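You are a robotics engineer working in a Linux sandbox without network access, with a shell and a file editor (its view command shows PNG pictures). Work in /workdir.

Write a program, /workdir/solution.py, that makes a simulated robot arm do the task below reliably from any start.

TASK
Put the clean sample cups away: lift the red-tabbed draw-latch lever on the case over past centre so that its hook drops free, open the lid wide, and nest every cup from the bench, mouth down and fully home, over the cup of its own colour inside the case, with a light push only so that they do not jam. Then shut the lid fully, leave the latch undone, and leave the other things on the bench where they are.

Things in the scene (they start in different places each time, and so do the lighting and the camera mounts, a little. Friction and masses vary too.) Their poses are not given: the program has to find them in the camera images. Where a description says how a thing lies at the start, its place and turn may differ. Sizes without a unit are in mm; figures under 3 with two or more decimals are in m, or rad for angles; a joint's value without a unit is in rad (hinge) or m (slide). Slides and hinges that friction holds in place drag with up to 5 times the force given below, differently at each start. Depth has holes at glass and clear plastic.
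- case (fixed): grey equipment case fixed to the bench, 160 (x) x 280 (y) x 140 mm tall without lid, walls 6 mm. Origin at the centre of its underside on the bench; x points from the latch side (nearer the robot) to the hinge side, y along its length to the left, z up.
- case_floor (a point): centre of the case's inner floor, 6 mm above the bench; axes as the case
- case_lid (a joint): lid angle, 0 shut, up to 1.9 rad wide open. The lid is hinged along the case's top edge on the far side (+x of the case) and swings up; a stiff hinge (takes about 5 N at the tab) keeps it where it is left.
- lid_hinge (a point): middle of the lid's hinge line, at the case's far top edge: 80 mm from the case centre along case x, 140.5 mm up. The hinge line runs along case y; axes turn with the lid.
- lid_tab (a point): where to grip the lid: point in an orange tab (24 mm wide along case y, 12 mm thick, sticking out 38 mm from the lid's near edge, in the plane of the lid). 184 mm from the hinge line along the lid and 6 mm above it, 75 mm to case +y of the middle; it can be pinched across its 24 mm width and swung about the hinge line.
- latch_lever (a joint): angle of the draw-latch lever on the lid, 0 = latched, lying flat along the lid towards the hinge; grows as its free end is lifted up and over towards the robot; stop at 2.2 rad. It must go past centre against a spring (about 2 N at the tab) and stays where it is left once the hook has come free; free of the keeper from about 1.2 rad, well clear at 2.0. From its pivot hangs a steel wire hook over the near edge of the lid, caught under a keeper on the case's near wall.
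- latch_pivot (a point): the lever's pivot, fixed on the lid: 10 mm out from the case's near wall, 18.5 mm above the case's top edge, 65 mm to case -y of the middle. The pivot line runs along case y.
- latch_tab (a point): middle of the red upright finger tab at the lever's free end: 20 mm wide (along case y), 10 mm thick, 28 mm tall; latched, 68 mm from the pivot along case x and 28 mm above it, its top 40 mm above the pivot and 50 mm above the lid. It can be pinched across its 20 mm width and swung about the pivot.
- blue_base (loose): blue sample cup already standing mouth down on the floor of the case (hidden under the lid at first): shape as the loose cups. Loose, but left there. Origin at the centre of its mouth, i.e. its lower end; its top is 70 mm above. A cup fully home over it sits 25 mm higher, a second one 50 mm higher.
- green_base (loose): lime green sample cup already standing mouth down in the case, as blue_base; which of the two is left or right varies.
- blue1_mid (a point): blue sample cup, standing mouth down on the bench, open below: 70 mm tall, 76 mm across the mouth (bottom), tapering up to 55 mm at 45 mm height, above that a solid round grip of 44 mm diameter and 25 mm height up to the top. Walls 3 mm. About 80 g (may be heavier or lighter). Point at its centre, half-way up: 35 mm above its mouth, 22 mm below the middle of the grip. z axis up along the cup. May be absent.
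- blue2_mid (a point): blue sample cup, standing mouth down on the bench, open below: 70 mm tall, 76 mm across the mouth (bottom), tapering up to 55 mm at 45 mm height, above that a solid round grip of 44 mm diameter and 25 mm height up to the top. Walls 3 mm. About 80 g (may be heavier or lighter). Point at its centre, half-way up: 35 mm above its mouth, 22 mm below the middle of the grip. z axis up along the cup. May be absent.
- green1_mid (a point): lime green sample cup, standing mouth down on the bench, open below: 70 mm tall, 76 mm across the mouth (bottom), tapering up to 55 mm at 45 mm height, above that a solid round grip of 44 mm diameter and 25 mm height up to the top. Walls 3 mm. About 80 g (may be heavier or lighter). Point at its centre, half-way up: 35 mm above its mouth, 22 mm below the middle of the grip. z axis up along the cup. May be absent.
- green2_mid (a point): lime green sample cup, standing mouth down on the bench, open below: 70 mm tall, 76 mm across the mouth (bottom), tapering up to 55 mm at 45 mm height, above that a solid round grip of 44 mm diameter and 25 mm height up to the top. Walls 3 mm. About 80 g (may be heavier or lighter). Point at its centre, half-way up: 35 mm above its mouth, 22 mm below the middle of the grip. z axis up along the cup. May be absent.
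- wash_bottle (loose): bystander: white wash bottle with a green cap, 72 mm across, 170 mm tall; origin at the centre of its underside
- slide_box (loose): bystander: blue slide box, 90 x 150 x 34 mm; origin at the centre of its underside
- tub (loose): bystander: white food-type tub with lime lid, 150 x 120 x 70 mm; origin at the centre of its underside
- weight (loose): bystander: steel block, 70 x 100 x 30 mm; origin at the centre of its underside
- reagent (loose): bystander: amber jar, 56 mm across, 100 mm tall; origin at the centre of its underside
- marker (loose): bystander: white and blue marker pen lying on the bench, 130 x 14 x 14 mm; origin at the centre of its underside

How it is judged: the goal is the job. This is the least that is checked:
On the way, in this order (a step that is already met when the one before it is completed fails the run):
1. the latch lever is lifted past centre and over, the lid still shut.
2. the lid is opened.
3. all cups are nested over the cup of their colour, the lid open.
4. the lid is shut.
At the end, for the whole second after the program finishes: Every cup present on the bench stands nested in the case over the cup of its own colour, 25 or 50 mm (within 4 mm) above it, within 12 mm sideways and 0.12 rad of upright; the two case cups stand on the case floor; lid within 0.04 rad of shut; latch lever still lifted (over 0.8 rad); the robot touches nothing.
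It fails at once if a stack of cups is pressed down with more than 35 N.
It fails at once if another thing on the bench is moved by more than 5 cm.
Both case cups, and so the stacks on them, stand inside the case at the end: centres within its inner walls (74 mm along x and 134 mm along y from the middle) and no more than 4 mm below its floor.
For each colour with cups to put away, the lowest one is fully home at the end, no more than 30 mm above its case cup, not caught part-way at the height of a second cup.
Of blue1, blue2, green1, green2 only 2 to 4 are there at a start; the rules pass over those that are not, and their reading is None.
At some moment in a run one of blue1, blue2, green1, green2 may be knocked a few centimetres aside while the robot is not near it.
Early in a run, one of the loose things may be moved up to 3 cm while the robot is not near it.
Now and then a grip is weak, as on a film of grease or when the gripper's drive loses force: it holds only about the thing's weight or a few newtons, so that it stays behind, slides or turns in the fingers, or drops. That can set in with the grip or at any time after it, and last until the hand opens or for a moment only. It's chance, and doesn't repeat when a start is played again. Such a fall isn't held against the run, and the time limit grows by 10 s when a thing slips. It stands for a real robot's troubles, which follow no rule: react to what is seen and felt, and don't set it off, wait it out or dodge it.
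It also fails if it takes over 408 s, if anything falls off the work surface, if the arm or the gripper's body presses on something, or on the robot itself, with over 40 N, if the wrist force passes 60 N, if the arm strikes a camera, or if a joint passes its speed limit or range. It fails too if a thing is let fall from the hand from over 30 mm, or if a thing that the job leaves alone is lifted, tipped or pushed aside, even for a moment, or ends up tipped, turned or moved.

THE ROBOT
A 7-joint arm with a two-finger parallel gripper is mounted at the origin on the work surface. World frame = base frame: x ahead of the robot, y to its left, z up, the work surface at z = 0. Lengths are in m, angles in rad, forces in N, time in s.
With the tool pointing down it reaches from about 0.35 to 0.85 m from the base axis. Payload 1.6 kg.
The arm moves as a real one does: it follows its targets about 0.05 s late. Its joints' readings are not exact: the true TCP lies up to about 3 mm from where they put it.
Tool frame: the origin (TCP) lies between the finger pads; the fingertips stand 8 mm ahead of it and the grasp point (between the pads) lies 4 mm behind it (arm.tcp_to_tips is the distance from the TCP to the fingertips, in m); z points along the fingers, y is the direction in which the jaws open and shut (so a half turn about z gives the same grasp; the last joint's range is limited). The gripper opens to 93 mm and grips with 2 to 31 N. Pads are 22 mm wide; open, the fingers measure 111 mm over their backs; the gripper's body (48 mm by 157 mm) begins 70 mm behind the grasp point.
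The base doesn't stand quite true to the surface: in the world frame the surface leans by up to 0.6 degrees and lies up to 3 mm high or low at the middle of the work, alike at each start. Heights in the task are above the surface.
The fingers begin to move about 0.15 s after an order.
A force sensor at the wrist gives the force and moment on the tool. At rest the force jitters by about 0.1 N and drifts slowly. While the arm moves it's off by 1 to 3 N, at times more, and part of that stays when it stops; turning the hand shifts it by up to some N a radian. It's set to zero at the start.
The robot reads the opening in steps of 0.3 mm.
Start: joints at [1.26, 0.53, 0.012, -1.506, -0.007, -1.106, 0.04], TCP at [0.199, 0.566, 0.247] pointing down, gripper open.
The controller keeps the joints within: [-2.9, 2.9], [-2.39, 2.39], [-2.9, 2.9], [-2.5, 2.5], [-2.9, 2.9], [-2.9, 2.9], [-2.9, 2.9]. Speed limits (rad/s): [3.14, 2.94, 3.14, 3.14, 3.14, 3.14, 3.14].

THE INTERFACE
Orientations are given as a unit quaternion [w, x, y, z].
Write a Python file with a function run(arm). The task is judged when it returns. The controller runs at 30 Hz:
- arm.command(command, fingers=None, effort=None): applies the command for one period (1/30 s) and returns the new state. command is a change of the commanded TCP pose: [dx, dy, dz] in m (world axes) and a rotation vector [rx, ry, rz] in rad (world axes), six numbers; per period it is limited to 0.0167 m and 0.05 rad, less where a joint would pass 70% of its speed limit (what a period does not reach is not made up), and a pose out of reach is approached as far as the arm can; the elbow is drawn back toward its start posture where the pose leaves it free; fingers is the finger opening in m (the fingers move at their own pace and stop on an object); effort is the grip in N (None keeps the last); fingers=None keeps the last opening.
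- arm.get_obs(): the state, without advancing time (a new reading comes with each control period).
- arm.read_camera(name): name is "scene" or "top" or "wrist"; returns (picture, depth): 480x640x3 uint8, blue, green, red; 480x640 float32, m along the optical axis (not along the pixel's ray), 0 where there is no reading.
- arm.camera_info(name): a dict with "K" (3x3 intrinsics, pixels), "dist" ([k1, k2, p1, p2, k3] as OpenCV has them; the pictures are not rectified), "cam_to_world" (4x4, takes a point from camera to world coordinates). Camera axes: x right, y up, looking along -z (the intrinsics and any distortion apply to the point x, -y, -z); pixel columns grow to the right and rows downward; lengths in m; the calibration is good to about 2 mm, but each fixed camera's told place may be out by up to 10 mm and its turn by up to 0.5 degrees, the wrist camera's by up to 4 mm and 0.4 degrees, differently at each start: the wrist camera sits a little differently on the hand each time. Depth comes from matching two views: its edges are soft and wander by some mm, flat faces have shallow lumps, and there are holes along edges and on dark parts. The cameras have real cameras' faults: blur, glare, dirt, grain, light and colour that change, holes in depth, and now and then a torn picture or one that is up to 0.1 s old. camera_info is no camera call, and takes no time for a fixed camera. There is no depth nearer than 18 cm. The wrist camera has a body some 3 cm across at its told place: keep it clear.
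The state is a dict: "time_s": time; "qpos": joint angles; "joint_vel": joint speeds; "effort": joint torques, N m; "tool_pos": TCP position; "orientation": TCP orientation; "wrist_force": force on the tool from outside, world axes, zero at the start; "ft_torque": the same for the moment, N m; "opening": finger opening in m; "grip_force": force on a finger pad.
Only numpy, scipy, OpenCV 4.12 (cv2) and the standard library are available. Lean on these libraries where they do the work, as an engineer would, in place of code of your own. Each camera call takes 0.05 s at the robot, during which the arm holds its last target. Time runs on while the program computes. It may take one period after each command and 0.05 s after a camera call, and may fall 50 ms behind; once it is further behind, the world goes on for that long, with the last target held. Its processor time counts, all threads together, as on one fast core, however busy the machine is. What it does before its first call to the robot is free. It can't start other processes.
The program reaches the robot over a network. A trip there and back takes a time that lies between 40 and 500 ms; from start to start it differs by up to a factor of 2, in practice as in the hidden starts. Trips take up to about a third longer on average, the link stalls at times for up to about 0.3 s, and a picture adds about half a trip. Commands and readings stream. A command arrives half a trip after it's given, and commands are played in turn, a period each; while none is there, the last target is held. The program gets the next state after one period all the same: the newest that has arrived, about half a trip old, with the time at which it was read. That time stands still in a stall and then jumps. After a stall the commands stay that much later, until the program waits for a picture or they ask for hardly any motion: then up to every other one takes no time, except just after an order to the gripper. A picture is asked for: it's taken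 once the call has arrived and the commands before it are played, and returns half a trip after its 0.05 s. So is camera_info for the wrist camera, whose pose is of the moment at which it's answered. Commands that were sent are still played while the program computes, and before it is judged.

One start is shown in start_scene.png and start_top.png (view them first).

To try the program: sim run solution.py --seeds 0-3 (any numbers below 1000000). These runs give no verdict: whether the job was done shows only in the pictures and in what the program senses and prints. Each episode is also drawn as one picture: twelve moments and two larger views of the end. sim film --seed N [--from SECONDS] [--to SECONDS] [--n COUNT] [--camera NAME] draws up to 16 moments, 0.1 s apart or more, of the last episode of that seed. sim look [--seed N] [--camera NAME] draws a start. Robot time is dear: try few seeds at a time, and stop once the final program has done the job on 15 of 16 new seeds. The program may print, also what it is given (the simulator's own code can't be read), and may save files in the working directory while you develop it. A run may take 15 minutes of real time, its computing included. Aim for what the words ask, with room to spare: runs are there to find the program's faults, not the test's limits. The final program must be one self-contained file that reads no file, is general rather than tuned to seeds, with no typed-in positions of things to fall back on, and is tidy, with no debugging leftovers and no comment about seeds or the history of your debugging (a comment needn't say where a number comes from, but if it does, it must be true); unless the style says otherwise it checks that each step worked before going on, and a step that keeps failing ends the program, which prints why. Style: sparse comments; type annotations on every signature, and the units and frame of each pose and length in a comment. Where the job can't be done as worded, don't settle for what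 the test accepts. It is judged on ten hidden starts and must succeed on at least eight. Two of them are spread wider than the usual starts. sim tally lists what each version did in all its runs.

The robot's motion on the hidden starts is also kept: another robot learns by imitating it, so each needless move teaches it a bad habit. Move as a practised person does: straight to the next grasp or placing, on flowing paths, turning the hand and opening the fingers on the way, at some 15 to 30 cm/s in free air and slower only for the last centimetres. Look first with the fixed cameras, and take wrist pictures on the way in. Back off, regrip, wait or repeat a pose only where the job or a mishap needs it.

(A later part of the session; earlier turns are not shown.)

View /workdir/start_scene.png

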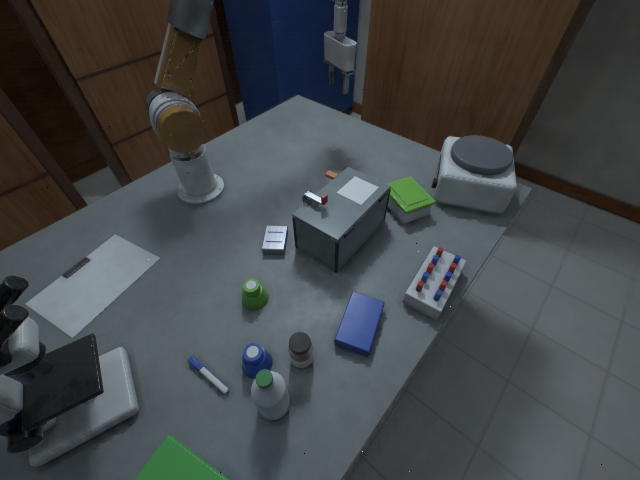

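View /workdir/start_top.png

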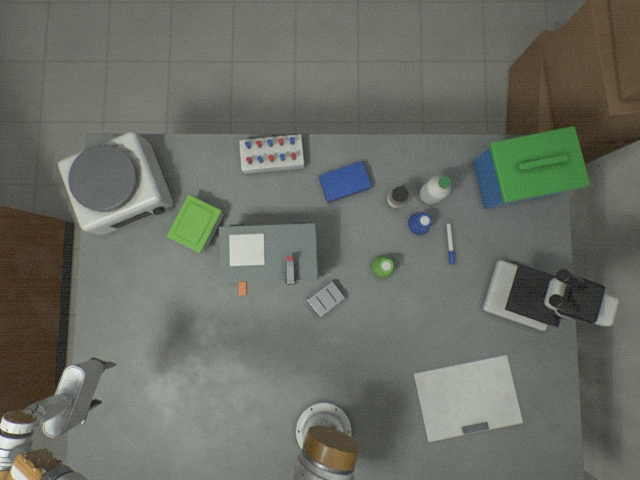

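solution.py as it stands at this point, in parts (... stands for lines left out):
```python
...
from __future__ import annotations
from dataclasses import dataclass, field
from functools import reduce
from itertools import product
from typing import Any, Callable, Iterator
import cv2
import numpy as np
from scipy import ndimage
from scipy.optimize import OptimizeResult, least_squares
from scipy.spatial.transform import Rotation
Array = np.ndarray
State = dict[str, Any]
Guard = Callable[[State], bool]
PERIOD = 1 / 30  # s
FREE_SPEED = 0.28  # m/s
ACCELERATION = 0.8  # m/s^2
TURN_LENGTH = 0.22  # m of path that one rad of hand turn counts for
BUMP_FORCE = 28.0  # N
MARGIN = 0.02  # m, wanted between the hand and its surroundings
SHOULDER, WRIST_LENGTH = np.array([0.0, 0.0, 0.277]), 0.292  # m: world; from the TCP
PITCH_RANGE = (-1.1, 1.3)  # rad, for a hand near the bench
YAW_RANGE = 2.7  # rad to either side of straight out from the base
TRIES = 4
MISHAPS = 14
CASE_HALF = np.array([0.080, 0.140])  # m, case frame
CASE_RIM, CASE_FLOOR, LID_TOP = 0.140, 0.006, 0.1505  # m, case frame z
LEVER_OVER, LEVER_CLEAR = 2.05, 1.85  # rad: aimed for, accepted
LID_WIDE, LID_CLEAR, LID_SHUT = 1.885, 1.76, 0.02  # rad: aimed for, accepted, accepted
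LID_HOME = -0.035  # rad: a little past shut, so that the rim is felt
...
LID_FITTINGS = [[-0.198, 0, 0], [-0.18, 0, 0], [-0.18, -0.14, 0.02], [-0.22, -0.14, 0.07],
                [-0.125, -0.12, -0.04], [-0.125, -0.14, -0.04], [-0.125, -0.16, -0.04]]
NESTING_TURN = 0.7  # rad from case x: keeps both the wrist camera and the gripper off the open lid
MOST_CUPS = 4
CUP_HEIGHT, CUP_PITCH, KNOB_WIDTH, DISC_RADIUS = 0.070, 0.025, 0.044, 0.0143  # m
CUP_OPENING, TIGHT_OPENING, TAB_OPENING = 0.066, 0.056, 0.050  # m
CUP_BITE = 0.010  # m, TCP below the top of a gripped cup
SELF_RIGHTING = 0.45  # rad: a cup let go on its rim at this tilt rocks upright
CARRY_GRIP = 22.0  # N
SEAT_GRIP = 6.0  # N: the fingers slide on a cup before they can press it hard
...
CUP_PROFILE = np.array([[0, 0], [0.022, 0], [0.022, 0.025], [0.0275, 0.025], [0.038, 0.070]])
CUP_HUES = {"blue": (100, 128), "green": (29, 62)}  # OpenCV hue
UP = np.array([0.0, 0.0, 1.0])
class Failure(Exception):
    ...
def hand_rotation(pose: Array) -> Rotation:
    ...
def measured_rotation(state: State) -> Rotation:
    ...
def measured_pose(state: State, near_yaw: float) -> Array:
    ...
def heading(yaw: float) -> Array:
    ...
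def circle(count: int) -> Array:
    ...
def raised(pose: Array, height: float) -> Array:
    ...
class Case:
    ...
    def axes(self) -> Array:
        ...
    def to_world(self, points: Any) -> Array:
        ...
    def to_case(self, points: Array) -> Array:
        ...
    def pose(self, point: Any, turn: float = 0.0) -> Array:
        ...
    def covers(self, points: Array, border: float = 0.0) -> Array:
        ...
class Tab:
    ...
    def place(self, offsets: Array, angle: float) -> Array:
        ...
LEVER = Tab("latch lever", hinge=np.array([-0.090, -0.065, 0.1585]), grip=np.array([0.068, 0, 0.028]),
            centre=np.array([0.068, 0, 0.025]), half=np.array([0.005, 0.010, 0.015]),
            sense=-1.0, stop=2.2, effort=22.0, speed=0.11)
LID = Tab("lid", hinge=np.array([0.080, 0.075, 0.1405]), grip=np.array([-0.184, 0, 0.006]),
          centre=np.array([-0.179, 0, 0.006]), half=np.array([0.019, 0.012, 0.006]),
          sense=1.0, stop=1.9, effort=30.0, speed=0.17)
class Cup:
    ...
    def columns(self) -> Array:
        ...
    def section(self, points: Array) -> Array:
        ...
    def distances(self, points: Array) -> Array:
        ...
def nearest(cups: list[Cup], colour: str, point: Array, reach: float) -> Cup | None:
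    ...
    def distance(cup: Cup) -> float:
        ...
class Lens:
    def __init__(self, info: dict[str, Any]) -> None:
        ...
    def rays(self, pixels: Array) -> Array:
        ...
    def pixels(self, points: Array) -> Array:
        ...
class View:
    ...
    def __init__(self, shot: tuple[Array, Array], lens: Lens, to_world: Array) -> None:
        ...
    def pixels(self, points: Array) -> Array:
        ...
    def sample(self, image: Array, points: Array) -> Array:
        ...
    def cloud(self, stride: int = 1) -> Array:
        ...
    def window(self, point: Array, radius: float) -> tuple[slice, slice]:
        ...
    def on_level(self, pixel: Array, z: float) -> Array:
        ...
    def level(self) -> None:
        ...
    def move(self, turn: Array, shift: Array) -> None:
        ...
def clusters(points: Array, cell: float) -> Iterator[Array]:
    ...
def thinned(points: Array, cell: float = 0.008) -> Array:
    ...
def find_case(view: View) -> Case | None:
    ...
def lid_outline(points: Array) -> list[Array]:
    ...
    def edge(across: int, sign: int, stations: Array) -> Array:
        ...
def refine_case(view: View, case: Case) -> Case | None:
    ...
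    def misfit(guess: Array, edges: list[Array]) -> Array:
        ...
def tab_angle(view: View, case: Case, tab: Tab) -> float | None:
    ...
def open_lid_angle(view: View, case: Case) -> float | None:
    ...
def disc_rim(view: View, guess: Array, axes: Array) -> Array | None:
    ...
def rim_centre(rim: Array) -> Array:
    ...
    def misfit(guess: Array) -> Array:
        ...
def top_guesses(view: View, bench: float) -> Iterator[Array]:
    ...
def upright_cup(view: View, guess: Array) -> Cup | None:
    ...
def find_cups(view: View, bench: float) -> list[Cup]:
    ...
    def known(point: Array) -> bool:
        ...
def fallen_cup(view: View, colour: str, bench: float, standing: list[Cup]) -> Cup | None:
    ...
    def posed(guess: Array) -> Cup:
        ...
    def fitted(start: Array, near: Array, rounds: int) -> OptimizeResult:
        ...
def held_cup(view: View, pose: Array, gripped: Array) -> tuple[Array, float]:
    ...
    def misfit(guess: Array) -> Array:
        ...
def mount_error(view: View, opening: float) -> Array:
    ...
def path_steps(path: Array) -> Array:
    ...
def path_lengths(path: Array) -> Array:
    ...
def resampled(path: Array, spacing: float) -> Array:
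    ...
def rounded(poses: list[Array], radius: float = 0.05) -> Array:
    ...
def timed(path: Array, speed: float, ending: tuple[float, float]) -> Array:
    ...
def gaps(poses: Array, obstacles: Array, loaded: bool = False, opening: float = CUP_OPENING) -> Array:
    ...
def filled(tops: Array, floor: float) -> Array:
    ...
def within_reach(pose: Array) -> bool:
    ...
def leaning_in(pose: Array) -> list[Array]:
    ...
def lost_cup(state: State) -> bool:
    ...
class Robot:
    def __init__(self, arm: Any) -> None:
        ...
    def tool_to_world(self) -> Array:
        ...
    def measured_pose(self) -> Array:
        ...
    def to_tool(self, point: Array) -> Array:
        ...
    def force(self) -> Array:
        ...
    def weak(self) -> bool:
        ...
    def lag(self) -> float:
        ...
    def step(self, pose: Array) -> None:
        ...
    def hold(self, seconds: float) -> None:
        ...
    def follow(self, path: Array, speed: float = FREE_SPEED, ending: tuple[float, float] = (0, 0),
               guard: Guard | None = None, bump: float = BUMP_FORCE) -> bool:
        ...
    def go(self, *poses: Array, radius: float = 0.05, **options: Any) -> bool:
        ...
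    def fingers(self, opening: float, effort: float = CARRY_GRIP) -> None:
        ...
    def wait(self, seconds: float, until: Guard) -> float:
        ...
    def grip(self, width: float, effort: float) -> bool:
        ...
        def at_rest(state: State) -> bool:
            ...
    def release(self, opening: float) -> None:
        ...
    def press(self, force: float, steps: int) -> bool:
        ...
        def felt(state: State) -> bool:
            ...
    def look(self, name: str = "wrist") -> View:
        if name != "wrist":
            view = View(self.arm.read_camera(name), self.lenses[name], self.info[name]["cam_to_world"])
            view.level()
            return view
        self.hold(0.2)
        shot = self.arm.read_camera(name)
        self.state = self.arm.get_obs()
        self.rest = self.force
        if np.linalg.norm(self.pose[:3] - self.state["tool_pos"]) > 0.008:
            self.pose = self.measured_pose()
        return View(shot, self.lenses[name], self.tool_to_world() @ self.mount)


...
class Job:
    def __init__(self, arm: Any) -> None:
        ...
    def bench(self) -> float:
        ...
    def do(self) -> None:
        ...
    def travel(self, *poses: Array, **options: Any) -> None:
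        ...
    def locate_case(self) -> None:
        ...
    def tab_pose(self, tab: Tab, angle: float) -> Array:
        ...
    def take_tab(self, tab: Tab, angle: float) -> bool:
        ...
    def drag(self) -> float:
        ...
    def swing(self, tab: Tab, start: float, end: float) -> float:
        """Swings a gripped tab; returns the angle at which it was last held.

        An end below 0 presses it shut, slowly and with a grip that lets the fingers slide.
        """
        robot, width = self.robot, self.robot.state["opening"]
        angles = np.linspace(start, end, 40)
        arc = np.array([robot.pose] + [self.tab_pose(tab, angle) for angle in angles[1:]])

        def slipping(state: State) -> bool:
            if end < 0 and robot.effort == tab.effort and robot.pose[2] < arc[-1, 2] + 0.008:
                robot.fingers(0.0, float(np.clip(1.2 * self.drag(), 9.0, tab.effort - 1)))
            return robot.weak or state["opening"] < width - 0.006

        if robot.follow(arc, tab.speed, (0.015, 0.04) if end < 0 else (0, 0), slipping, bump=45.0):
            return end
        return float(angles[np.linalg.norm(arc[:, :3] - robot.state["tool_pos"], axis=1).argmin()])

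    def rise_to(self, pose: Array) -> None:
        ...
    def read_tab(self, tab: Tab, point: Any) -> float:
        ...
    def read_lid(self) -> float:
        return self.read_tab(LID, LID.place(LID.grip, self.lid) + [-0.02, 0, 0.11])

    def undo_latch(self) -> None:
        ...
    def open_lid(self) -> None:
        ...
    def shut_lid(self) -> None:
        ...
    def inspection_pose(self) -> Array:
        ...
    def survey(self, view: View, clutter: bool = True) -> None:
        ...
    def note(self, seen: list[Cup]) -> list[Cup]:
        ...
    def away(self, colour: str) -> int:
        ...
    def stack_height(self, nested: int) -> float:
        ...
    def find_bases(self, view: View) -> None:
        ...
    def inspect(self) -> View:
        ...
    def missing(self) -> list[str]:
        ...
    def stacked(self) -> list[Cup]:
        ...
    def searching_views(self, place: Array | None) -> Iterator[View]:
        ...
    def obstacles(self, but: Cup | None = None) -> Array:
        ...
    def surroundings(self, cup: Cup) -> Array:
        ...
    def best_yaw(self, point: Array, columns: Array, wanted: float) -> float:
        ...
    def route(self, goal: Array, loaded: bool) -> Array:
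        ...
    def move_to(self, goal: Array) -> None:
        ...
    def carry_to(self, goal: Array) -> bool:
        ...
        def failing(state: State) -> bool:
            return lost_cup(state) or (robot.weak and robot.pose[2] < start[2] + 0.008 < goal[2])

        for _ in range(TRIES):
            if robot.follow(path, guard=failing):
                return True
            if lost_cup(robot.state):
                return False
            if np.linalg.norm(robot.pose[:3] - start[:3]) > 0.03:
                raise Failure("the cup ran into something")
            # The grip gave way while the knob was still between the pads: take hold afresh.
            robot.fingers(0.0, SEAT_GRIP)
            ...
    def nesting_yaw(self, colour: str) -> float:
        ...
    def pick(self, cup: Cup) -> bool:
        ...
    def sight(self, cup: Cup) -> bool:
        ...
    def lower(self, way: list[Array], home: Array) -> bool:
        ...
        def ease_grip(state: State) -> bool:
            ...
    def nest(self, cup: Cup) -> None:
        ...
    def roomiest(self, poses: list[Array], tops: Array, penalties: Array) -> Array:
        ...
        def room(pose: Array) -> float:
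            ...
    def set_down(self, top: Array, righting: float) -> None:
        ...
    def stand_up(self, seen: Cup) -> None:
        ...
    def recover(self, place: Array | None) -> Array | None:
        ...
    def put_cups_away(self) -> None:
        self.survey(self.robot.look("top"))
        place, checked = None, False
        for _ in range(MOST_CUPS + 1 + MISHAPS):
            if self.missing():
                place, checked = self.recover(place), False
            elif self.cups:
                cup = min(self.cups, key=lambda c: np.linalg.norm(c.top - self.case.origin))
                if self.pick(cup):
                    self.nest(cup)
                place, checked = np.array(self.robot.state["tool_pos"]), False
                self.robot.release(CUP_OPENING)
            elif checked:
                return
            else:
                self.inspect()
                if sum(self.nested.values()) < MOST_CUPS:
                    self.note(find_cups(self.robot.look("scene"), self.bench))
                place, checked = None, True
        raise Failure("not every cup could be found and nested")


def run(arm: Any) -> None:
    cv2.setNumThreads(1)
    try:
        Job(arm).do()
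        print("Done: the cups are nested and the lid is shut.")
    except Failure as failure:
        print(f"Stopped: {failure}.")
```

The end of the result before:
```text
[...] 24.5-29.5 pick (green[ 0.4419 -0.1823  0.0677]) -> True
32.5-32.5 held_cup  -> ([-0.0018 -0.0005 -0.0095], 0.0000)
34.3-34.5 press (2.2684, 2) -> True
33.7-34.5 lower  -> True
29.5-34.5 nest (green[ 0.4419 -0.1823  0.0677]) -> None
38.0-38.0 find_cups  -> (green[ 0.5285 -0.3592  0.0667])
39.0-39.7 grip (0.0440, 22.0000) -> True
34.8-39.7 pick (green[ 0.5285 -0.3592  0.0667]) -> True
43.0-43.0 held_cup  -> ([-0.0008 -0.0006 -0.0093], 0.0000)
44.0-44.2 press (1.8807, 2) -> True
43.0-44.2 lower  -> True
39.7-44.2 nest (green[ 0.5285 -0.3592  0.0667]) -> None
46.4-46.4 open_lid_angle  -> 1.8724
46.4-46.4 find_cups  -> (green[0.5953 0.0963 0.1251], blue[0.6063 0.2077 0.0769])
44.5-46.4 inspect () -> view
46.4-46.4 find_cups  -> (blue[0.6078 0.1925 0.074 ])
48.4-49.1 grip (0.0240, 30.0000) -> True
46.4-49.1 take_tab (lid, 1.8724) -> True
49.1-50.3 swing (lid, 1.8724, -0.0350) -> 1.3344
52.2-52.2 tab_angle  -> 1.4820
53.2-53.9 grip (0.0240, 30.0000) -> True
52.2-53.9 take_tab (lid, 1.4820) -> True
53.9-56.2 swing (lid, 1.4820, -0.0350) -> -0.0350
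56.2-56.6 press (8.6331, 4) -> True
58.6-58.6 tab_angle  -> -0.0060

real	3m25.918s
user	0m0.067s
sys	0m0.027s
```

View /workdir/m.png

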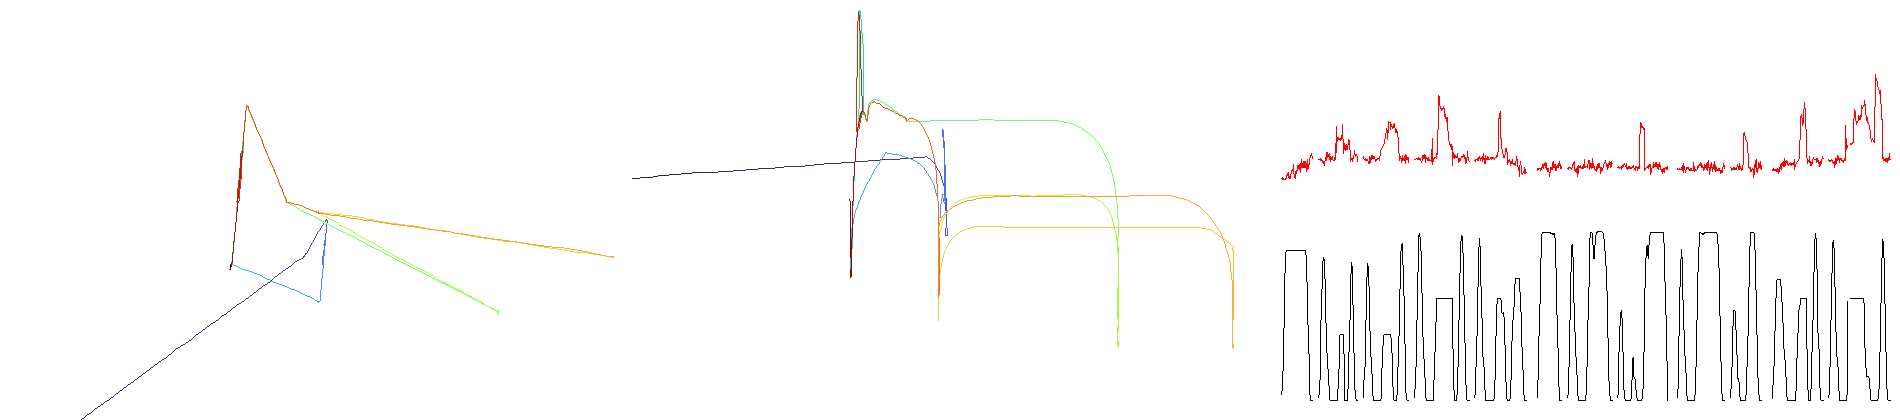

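```bash
cd /workdir; python3 - <<'E'
exec(open('ed.py').read())
rep("        return self.read_tab(LID, LID.place(LID.grip, self.lid) + [-0.02, 0, 0.11])\n","        x, y, z = LID.place(LID.grip, self.lid)  # m, case frame\n        return self.read_tab(LID, [min(x - 0.02, 0.04), y, z + 0.11])\n")
rep('self.state["tool_pos"]) > 0.008:\n            self.pose = self.measured_pose()','self.state["tool_pos"]) > 0.006:\n            self.pose = self.measured_pose()  # the arm could not follow')
rep("            return end\n","            return end\n        print(f\"The grip on the {tab.name} failed part-way.\")\n")
rep("            # The grip gave way while the knob was still between the pads: take hold afresh.\n","            print(\"The grip on a cup gave way at lift-off: taking hold afresh.\")\n")
rep("            if self.missing():\n                place, checked","            if self.missing():\n                print(f\"A {self.missing()[0]} cup is not where it should be: looking for it.\")\n                place, checked")
rep("""        Job(arm).do()
        print("Done: the cups are nested and the lid is shut.")""","""        job = Job(arm)
        job.do()
        print(f"Done: nested {job.nested}, lid at {job.lid:.3f} rad.")""")
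save()
import ast
t=ast.parse(s)
for n in ast.walk(t):
    if isinstance(n,ast.FunctionDef) and (n.returns is None or any(a.annotation is None and a.arg!='self' for a in n.args.args)): print('untyped',n.name)
import re,collections
c=collections.Counter(re.findall(r'\w+',s))
print([n.name for n in ast.walk(t) if isinstance(n,ast.FunctionDef) and c[n.name]<2],[k for k in c if k.isupper() and c[k]<2],len(s.splitlines()))
E
time sim run solution.py --seeds 200-207
```

```text
['run'] ['K', 'COLOR_BGR2HSV', 'MORPH_CLOSE', 'TM_CCOEFF_NORMED', 'RETR_CCOMP', 'CHAIN_APPROX_SIMPLE', 'ZY'] 1279
seed 200: ran (53.15 s, 0.06 s of it while the program computed)
  peaks (forces smoothed over 0.04 s; joint_speed as a share of its limit): {'wrist_N': 15.8, 'joint_speed': 0.31}
  printed:
    Done: nested {'blue': 1, 'green': 2}, lid at 0.000 rad.
seed 201: ran (47.79 s, 0.05 s of it while the program computed)
  peaks (forces smoothed over 0.04 s; joint_speed as a share of its limit): {'wrist_N': 16.8, 'joint_speed': 0.3}
  printed:
    Done: nested {'blue': 1, 'green': 1}, lid at 0.000 rad.
seed 202: ran (60.11 s, 0.05 s of it while the program computed)
  peaks (forces smoothed over 0.04 s; joint_speed as a share of its limit): {'wrist_N': 15.68, 'joint_speed': 0.31}
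  printed:
    Done: nested {'blue': 2, 'green': 2}, lid at 0.000 rad.
seed 203: ran (64.52 s, 0.06 s of it while the program computed)
  peaks (forces smoothed over 0.04 s; joint_speed as a share of its limit): {'wrist_N': 18.74, 'joint_speed': 0.3}
  printed:
    Done: nested {'blue': 2, 'green': 2}, lid at 0.000 rad.
seed 204: ran (64.81 s, 0.11 s of it while the program computed)
  peaks (forces smoothed over 0.04 s; joint_speed as a share of its limit): {'wrist_N': 17.75, 'joint_speed': 0.29}
  printed:
    Done: nested {'blue': 2, 'green': 2}, lid at 0.002 rad.
seed 205: ran (52.02 s, 0.1 s of it while the program computed)
  peaks (forces smoothed over 0.04 s; joint_speed as a share of its limit): {'wrist_N': 18.51, 'joint_speed': 0.31}
  printed:
    A green cup is not where it should be: looking for it.
    Done: nested {'blue': 1, 'green': 1}, lid at 0.002 rad.
seed 206: ran (64.76 s, 0.08 s of it while the program computed)
  peaks (forces smoothed over 0.04 s; joint_speed as a share of its limit): {'wrist_N': 16.42, 'joint_speed': 0.29}
  printed:
    Done: nested {'blue': 2, 'green': 2}, lid at 0.000 rad.
seed 207: ran (47.03 s, 0.1 s of it while the program computed)
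  peaks (forces smoothed over 0.04 s; joint_speed as a share of its limit): {'wrist_N': 18.39, 'joint_speed': 0.31}
  printed:
    Done: nested {'blue': 1, 'green': 1}, lid at 0.000 rad.
seed 200 drawn, picture: /workdir/pics/film_32_200.png
seed 201 drawn, picture: /workdir/pics/film_32_201.png
seed 202 drawn, picture: /workdir/pics/film_32_202.png
seed 203 drawn, picture: /workdir/pics/film_32_203.png
seed 204 drawn, picture: /workdir/pics/film_32_204.png
seed 205 drawn, picture: /workdir/pics/film_32_205.png
seed 206 drawn, picture: /workdir/pics/film_32_206.png
seed 207 drawn, picture: /workdir/pics/film_32_207.png
8 run

real	7m30.563s
user	0m0.079s
sys	0m0.021s
```

```bash
cd /workdir; cat > cmp.py <<'E'
import cv2,glob,sys,subprocess,numpy as np
I=[]
for s in range(int(sys.argv[1]),int(sys.argv[2])+1):
    f=cv2.imread(glob.glob(f'pics/film_*_{s}.png')[0]);l=cv2.imread(subprocess.run(['sim','look','--seed',str(s),'--camera','top'],capture_output=True,text=True).stdout.split()[-1])
    e=cv2.resize(f[675:,600:],(640,480));c=lambda a:a[120:360,140:500]
    I.append(cv2.putText(np.hstack([c(l),c(e),cv2.resize(f[675:,:600],(240,240))]),str(s),(5,230),0,.7,(0,255,255),2))
cv2.imwrite(sys.argv[3],np.vstack([np.hstack(I[k:k+2]) for k in range(0,len(I),2)]))
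E
python3 cmp.py 200 207 a.png; sim run solution.py --seeds 208-215; python3 cmp.py 208 215 m.png
```

View /workdir/a.png

View /workdir/m.png

```text
seed 208: ran (51.33 s, 0.05 s of it while the program computed)
  peaks (forces smoothed over 0.04 s; joint_speed as a share of its limit): {'wrist_N': 16.89, 'joint_speed': 0.31}
  printed:
    A blue cup is not where it should be: looking for it.
    Done: nested {'blue': 2, 'green': 0}, lid at 0.000 rad.
seed 209: ran (54.89 s)
  peaks (forces smoothed over 0.04 s; joint_speed as a share of its limit): {'wrist_N': 19.42, 'joint_speed': 0.33}
  printed:
    Done: nested {'blue': 1, 'green': 2}, lid at 0.000 rad.
seed 210: ran (62.26 s, 0.06 s of it while the program computed)
  peaks (forces smoothed over 0.04 s; joint_speed as a share of its limit): {'wrist_N': 23.21, 'joint_speed': 0.29}
  printed:
    The grip on a cup gave way at lift-off: taking hold afresh.
    Done: nested {'blue': 2, 'green': 2}, lid at 0.000 rad.
seed 211: ran (58.95 s)
  peaks (forces smoothed over 0.04 s; joint_speed as a share of its limit): {'wrist_N': 16.81, 'joint_speed': 0.29}
  printed:
    A blue cup is not where it should be: looking for it.
    Done: nested {'blue': 2, 'green': 1}, lid at 0.000 rad.
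seed 212: ran (54.08 s, 0.05 s of it while the program computed)
  peaks (forces smoothed over 0.04 s; joint_speed as a share of its limit): {'wrist_N': 17.48, 'joint_speed': 0.31}
  printed:
    Done: nested {'blue': 1, 'green': 2}, lid at 0.002 rad.
seed 213: ran (63.03 s, 0.05 s of it while the program computed)
  peaks (forces smoothed over 0.04 s; joint_speed as a share of its limit): {'wrist_N': 19.36, 'joint_speed': 0.31}
  printed:
    Done: nested {'blue': 2, 'green': 2}, lid at 0.000 rad.
seed 214: ran (53.16 s, 0.11 s of it while the program computed)
  peaks (forces smoothed over 0.04 s; joint_speed as a share of its limit): {'wrist_N': 19.19, 'joint_speed': 0.31}
  printed:
    Done: nested {'blue': 2, 'green': 1}, lid at 0.000 rad.
seed 215: ran (55.72 s)
  peaks (forces smoothed over 0.04 s; joint_speed as a share of its limit): {'wrist_N': 16.54, 'joint_speed': 0.31}
  printed:
    Done: nested {'blue': 1, 'green': 2}, lid at 0.000 rad.
seed 208 drawn, picture: /workdir/pics/film_40_208.png
seed 209 drawn, picture: /workdir/pics/film_40_209.png
seed 210 drawn, picture: /workdir/pics/film_40_210.png
seed 211 drawn, picture: /workdir/pics/film_40_211.png
seed 212 drawn, picture: /workdir/pics/film_40_212.png
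seed 213 drawn, picture: /workdir/pics/film_40_213.png
seed 214 drawn, picture: /workdir/pics/film_40_214.png
seed 215 drawn, picture: /workdir/pics/film_40_215.png
8 run
```

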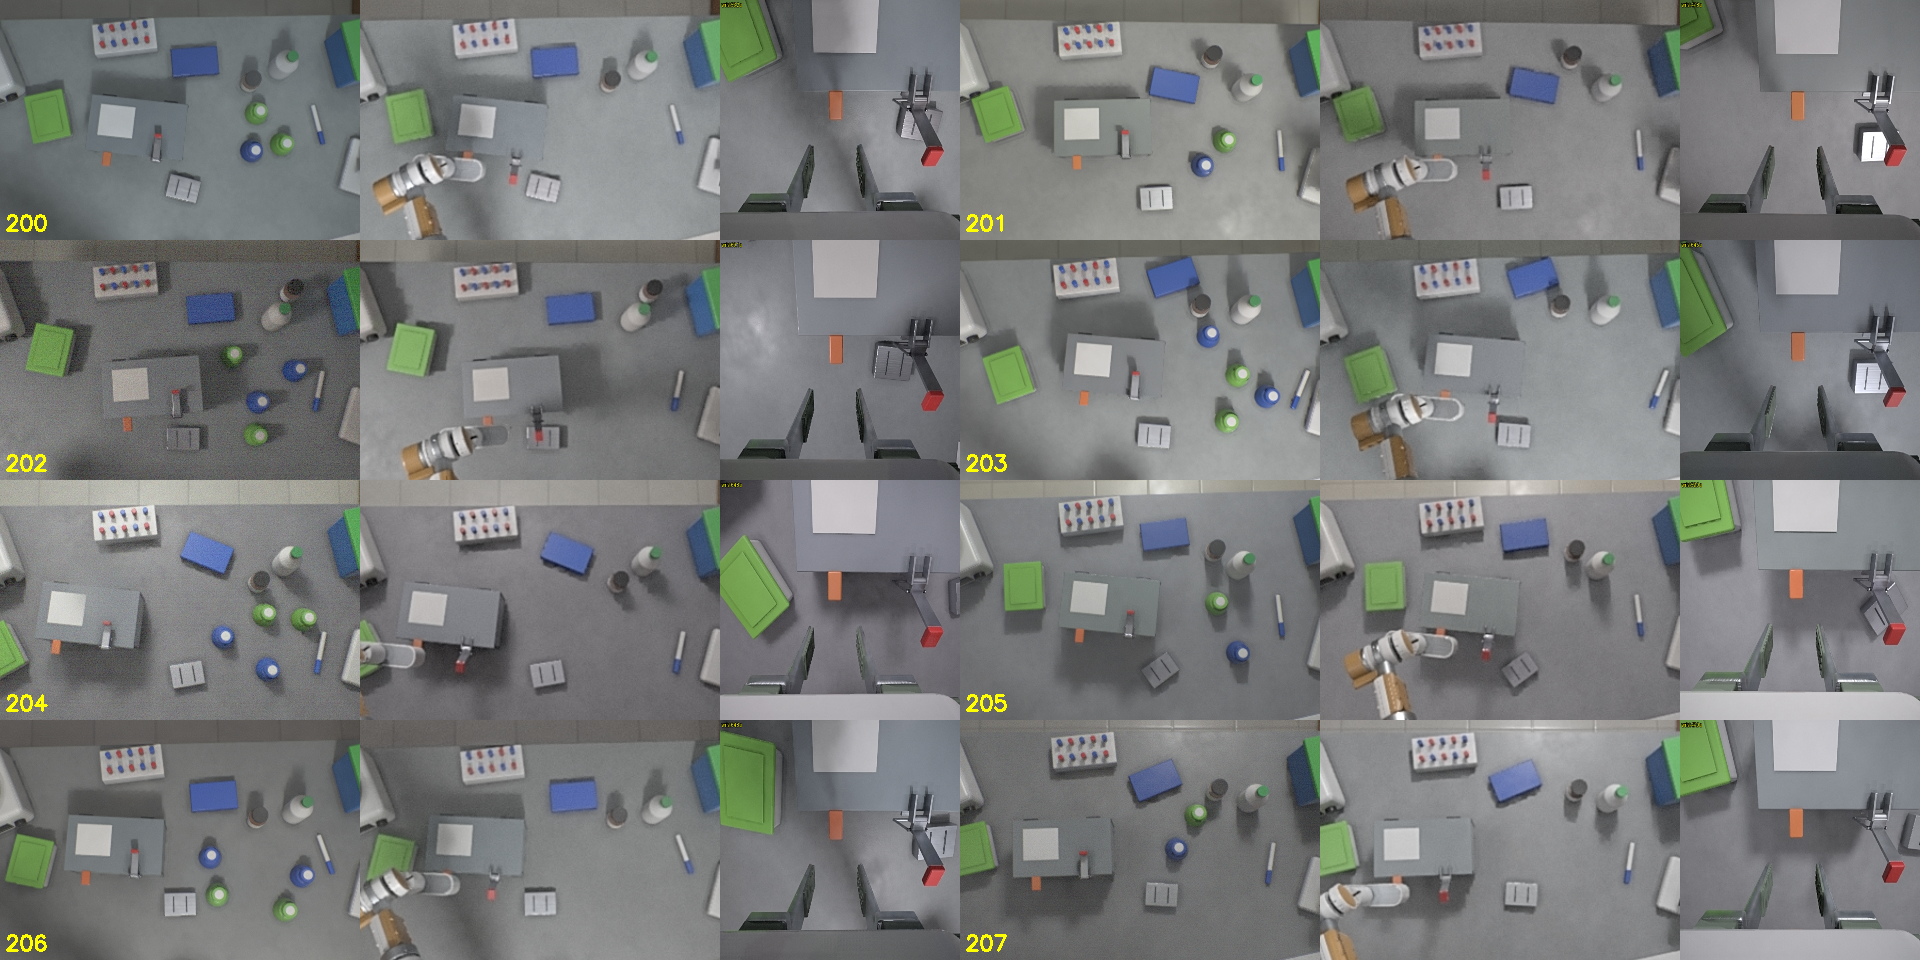

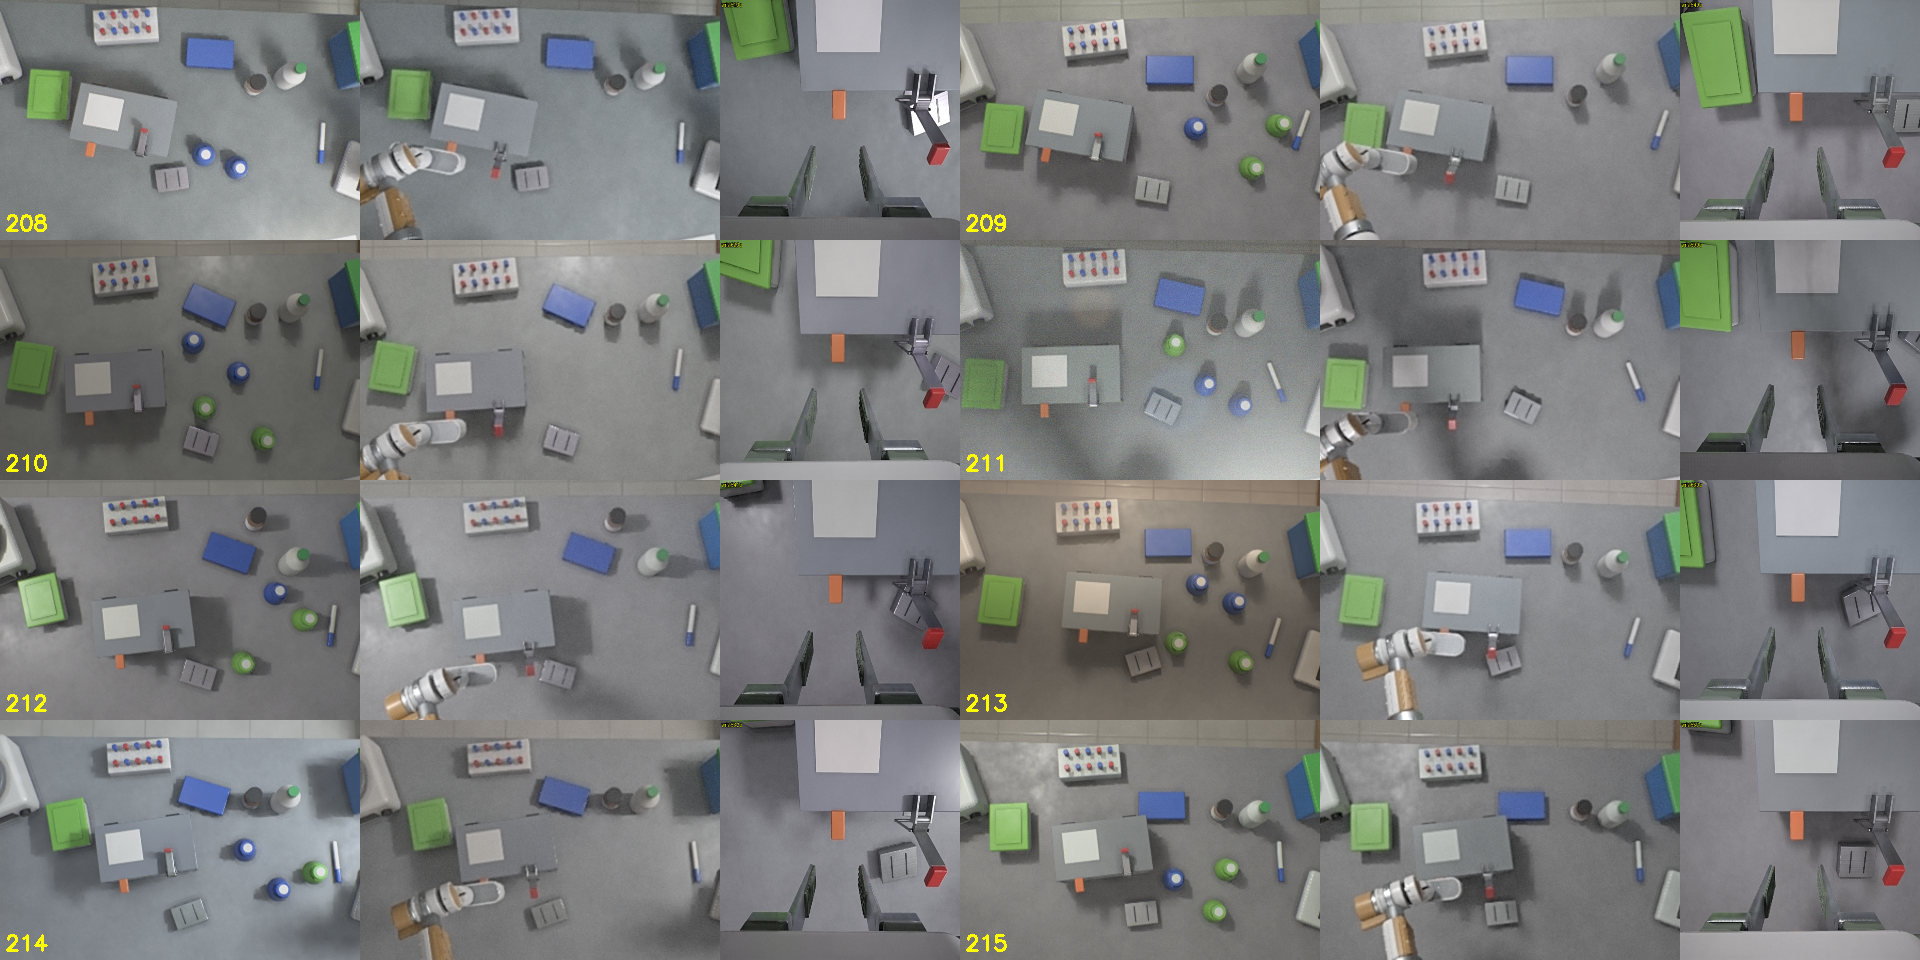

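```bash
cd /workdir; sim film --seed 205 --from 20 --to 39 --n 16; sim film --seed 208 --from 20 --to 39 --n 16; sim film --seed 211 --from 20 --to 47 --n 16; python3 -c "
import cv2,glob,numpy as np
I=[cv2.imread(sorted(glob.glob(f'pics/part_*_{s}.png'))[-1]) for s in(205,208,211)];print([i.shape for i in I])
cv2.imwrite('m.png',np.vstack([np.hstack([i[r*225+50:r*225+200,c*300+50:c*300+230] for r in R for c in range(4)]) for i in I for R in((0,1),(2,3))]).repeat(3,0).repeat(3,1)[::2,::2])"; sim tally | tail -8; grep -n -i -e seed -e debug -e 'open(' solution.py
```

View /workdir/m.png

```text
picture: /workdir/pics/part_1_205.png
picture: /workdir/pics/part_2_208.png
picture: /workdir/pics/part_3_211.png
[(900, 1200, 3), (900, 1200, 3), (900, 1200, 3)]
version 3, try.py: 4 runs, on seeds 0-3; peak wrist force 21 N, highest fall 0 mm, largest shift of a thing to be left alone 0 mm
version 4, try.py: 4 runs, on seeds 0-3; peak wrist force 22 N, highest fall 0 mm, largest shift of a thing to be left alone 0 mm
version 5, inject.py: 3 runs, on seeds 4-6; peak wrist force 46 N, highest fall 132 mm, largest shift of a thing to be left alone 0 mm
version 6, inject.py: 4 runs, on seeds 0-2,5; peak wrist force 21 N, highest fall 66 mm, largest shift of a thing to be left alone 0 mm
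version 7, try.py: 4 runs, on seeds 107-108,115-116; peak wrist force 21 N, highest fall 0 mm, largest shift of a thing to be left alone 0 mm
version 8, inject.py: 2 runs, on seeds 1,5; peak wrist force 17 N, highest fall 0 mm, largest shift of a thing to be left alone 0 mm
version 9, inject.py: 1 runs, on seeds 5; peak wrist force 21 N, highest fall 0 mm, largest shift of a thing to be left alone 0 mm
version 10, solution.py as it stands: 16 runs, on seeds 200-215; peak wrist force 23 N, highest fall 1 mm, largest shift of a thing to be left alone 0 mm
```

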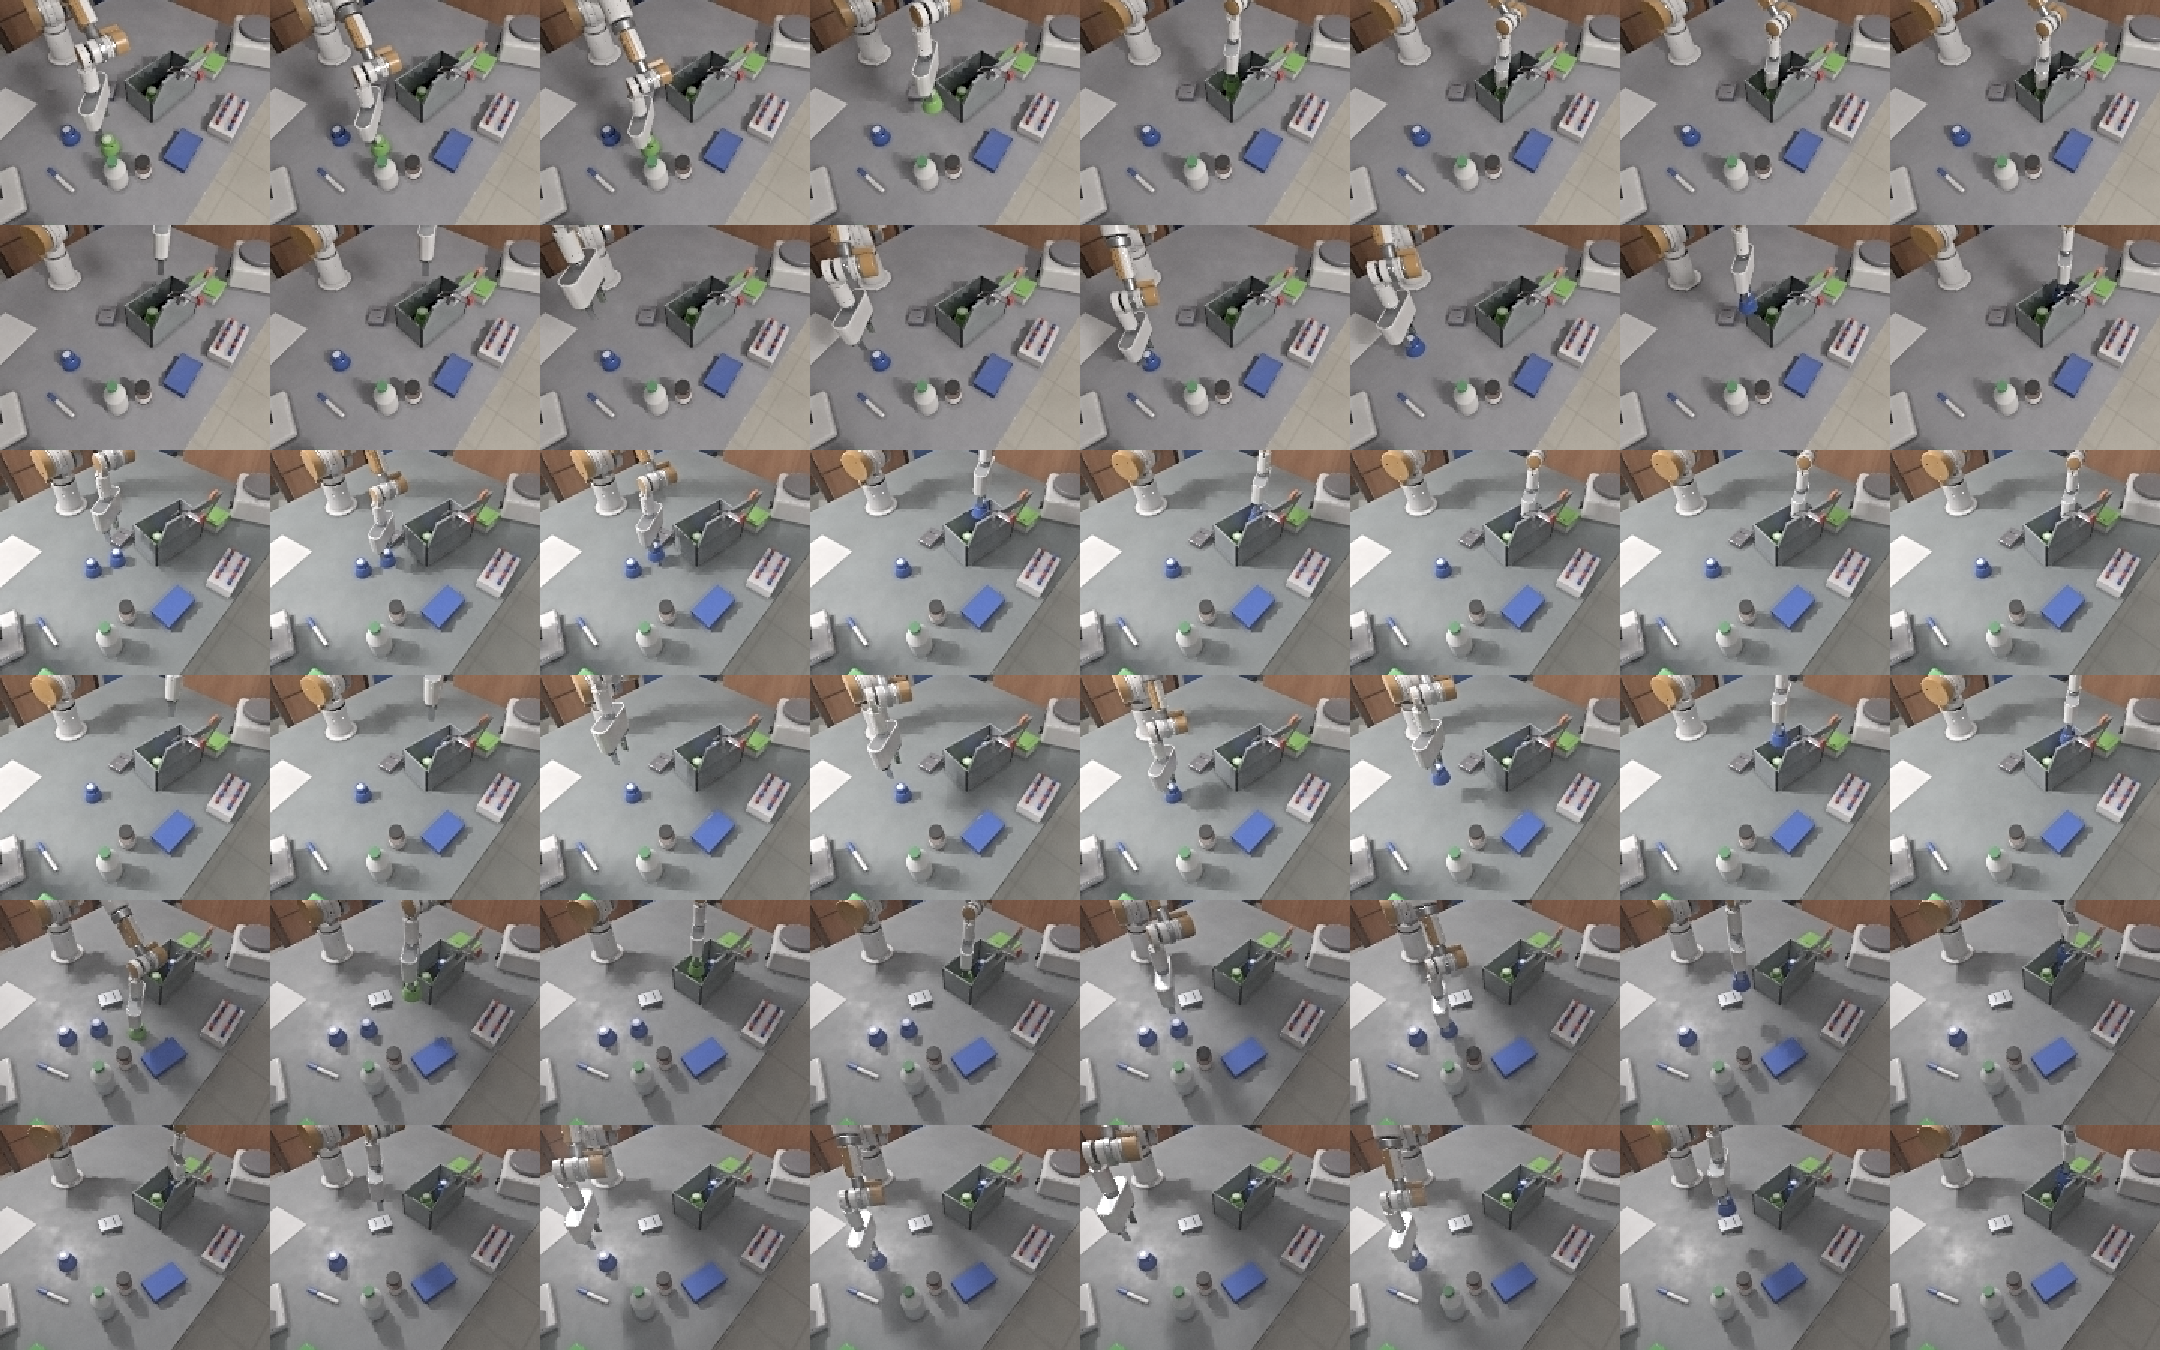

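```bash
cd /workdir && sim tally | tail -60; wc -l solution.py
```

```text
version 1, probe.py: 1 runs, on seeds 4; peak wrist force 1 N, highest fall 0 mm, largest shift of a thing to be left alone 0 mm
version 2, try.py: 1 runs, on seeds 4; peak wrist force 29 N, highest fall 0 mm, largest shift of a thing to be left alone 0 mm
version 3, try.py: 4 runs, on seeds 0-3; peak wrist force 21 N, highest fall 0 mm, largest shift of a thing to be left alone 0 mm
version 4, try.py: 4 runs, on seeds 0-3; peak wrist force 22 N, highest fall 0 mm, largest shift of a thing to be left alone 0 mm
version 5, inject.py: 3 runs, on seeds 4-6; peak wrist force 46 N, highest fall 132 mm, largest shift of a thing to be left alone 0 mm
version 6, inject.py: 4 runs, on seeds 0-2,5; peak wrist force 21 N, highest fall 66 mm, largest shift of a thing to be left alone 0 mm
version 7, try.py: 4 runs, on seeds 107-108,115-116; peak wrist force 21 N, highest fall 0 mm, largest shift of a thing to be left alone 0 mm
version 8, inject.py: 2 runs, on seeds 1,5; peak wrist force 17 N, highest fall 0 mm, largest shift of a thing to be left alone 0 mm
version 9, inject.py: 1 runs, on seeds 5; peak wrist force 21 N, highest fall 0 mm, largest shift of a thing to be left alone 0 mm
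version 10, solution.py as it stands: 16 runs, on seeds 200-215; peak wrist force 23 N, highest fall 1 mm, largest shift of a thing to be left alone 0 mm
1279 solution.py
```

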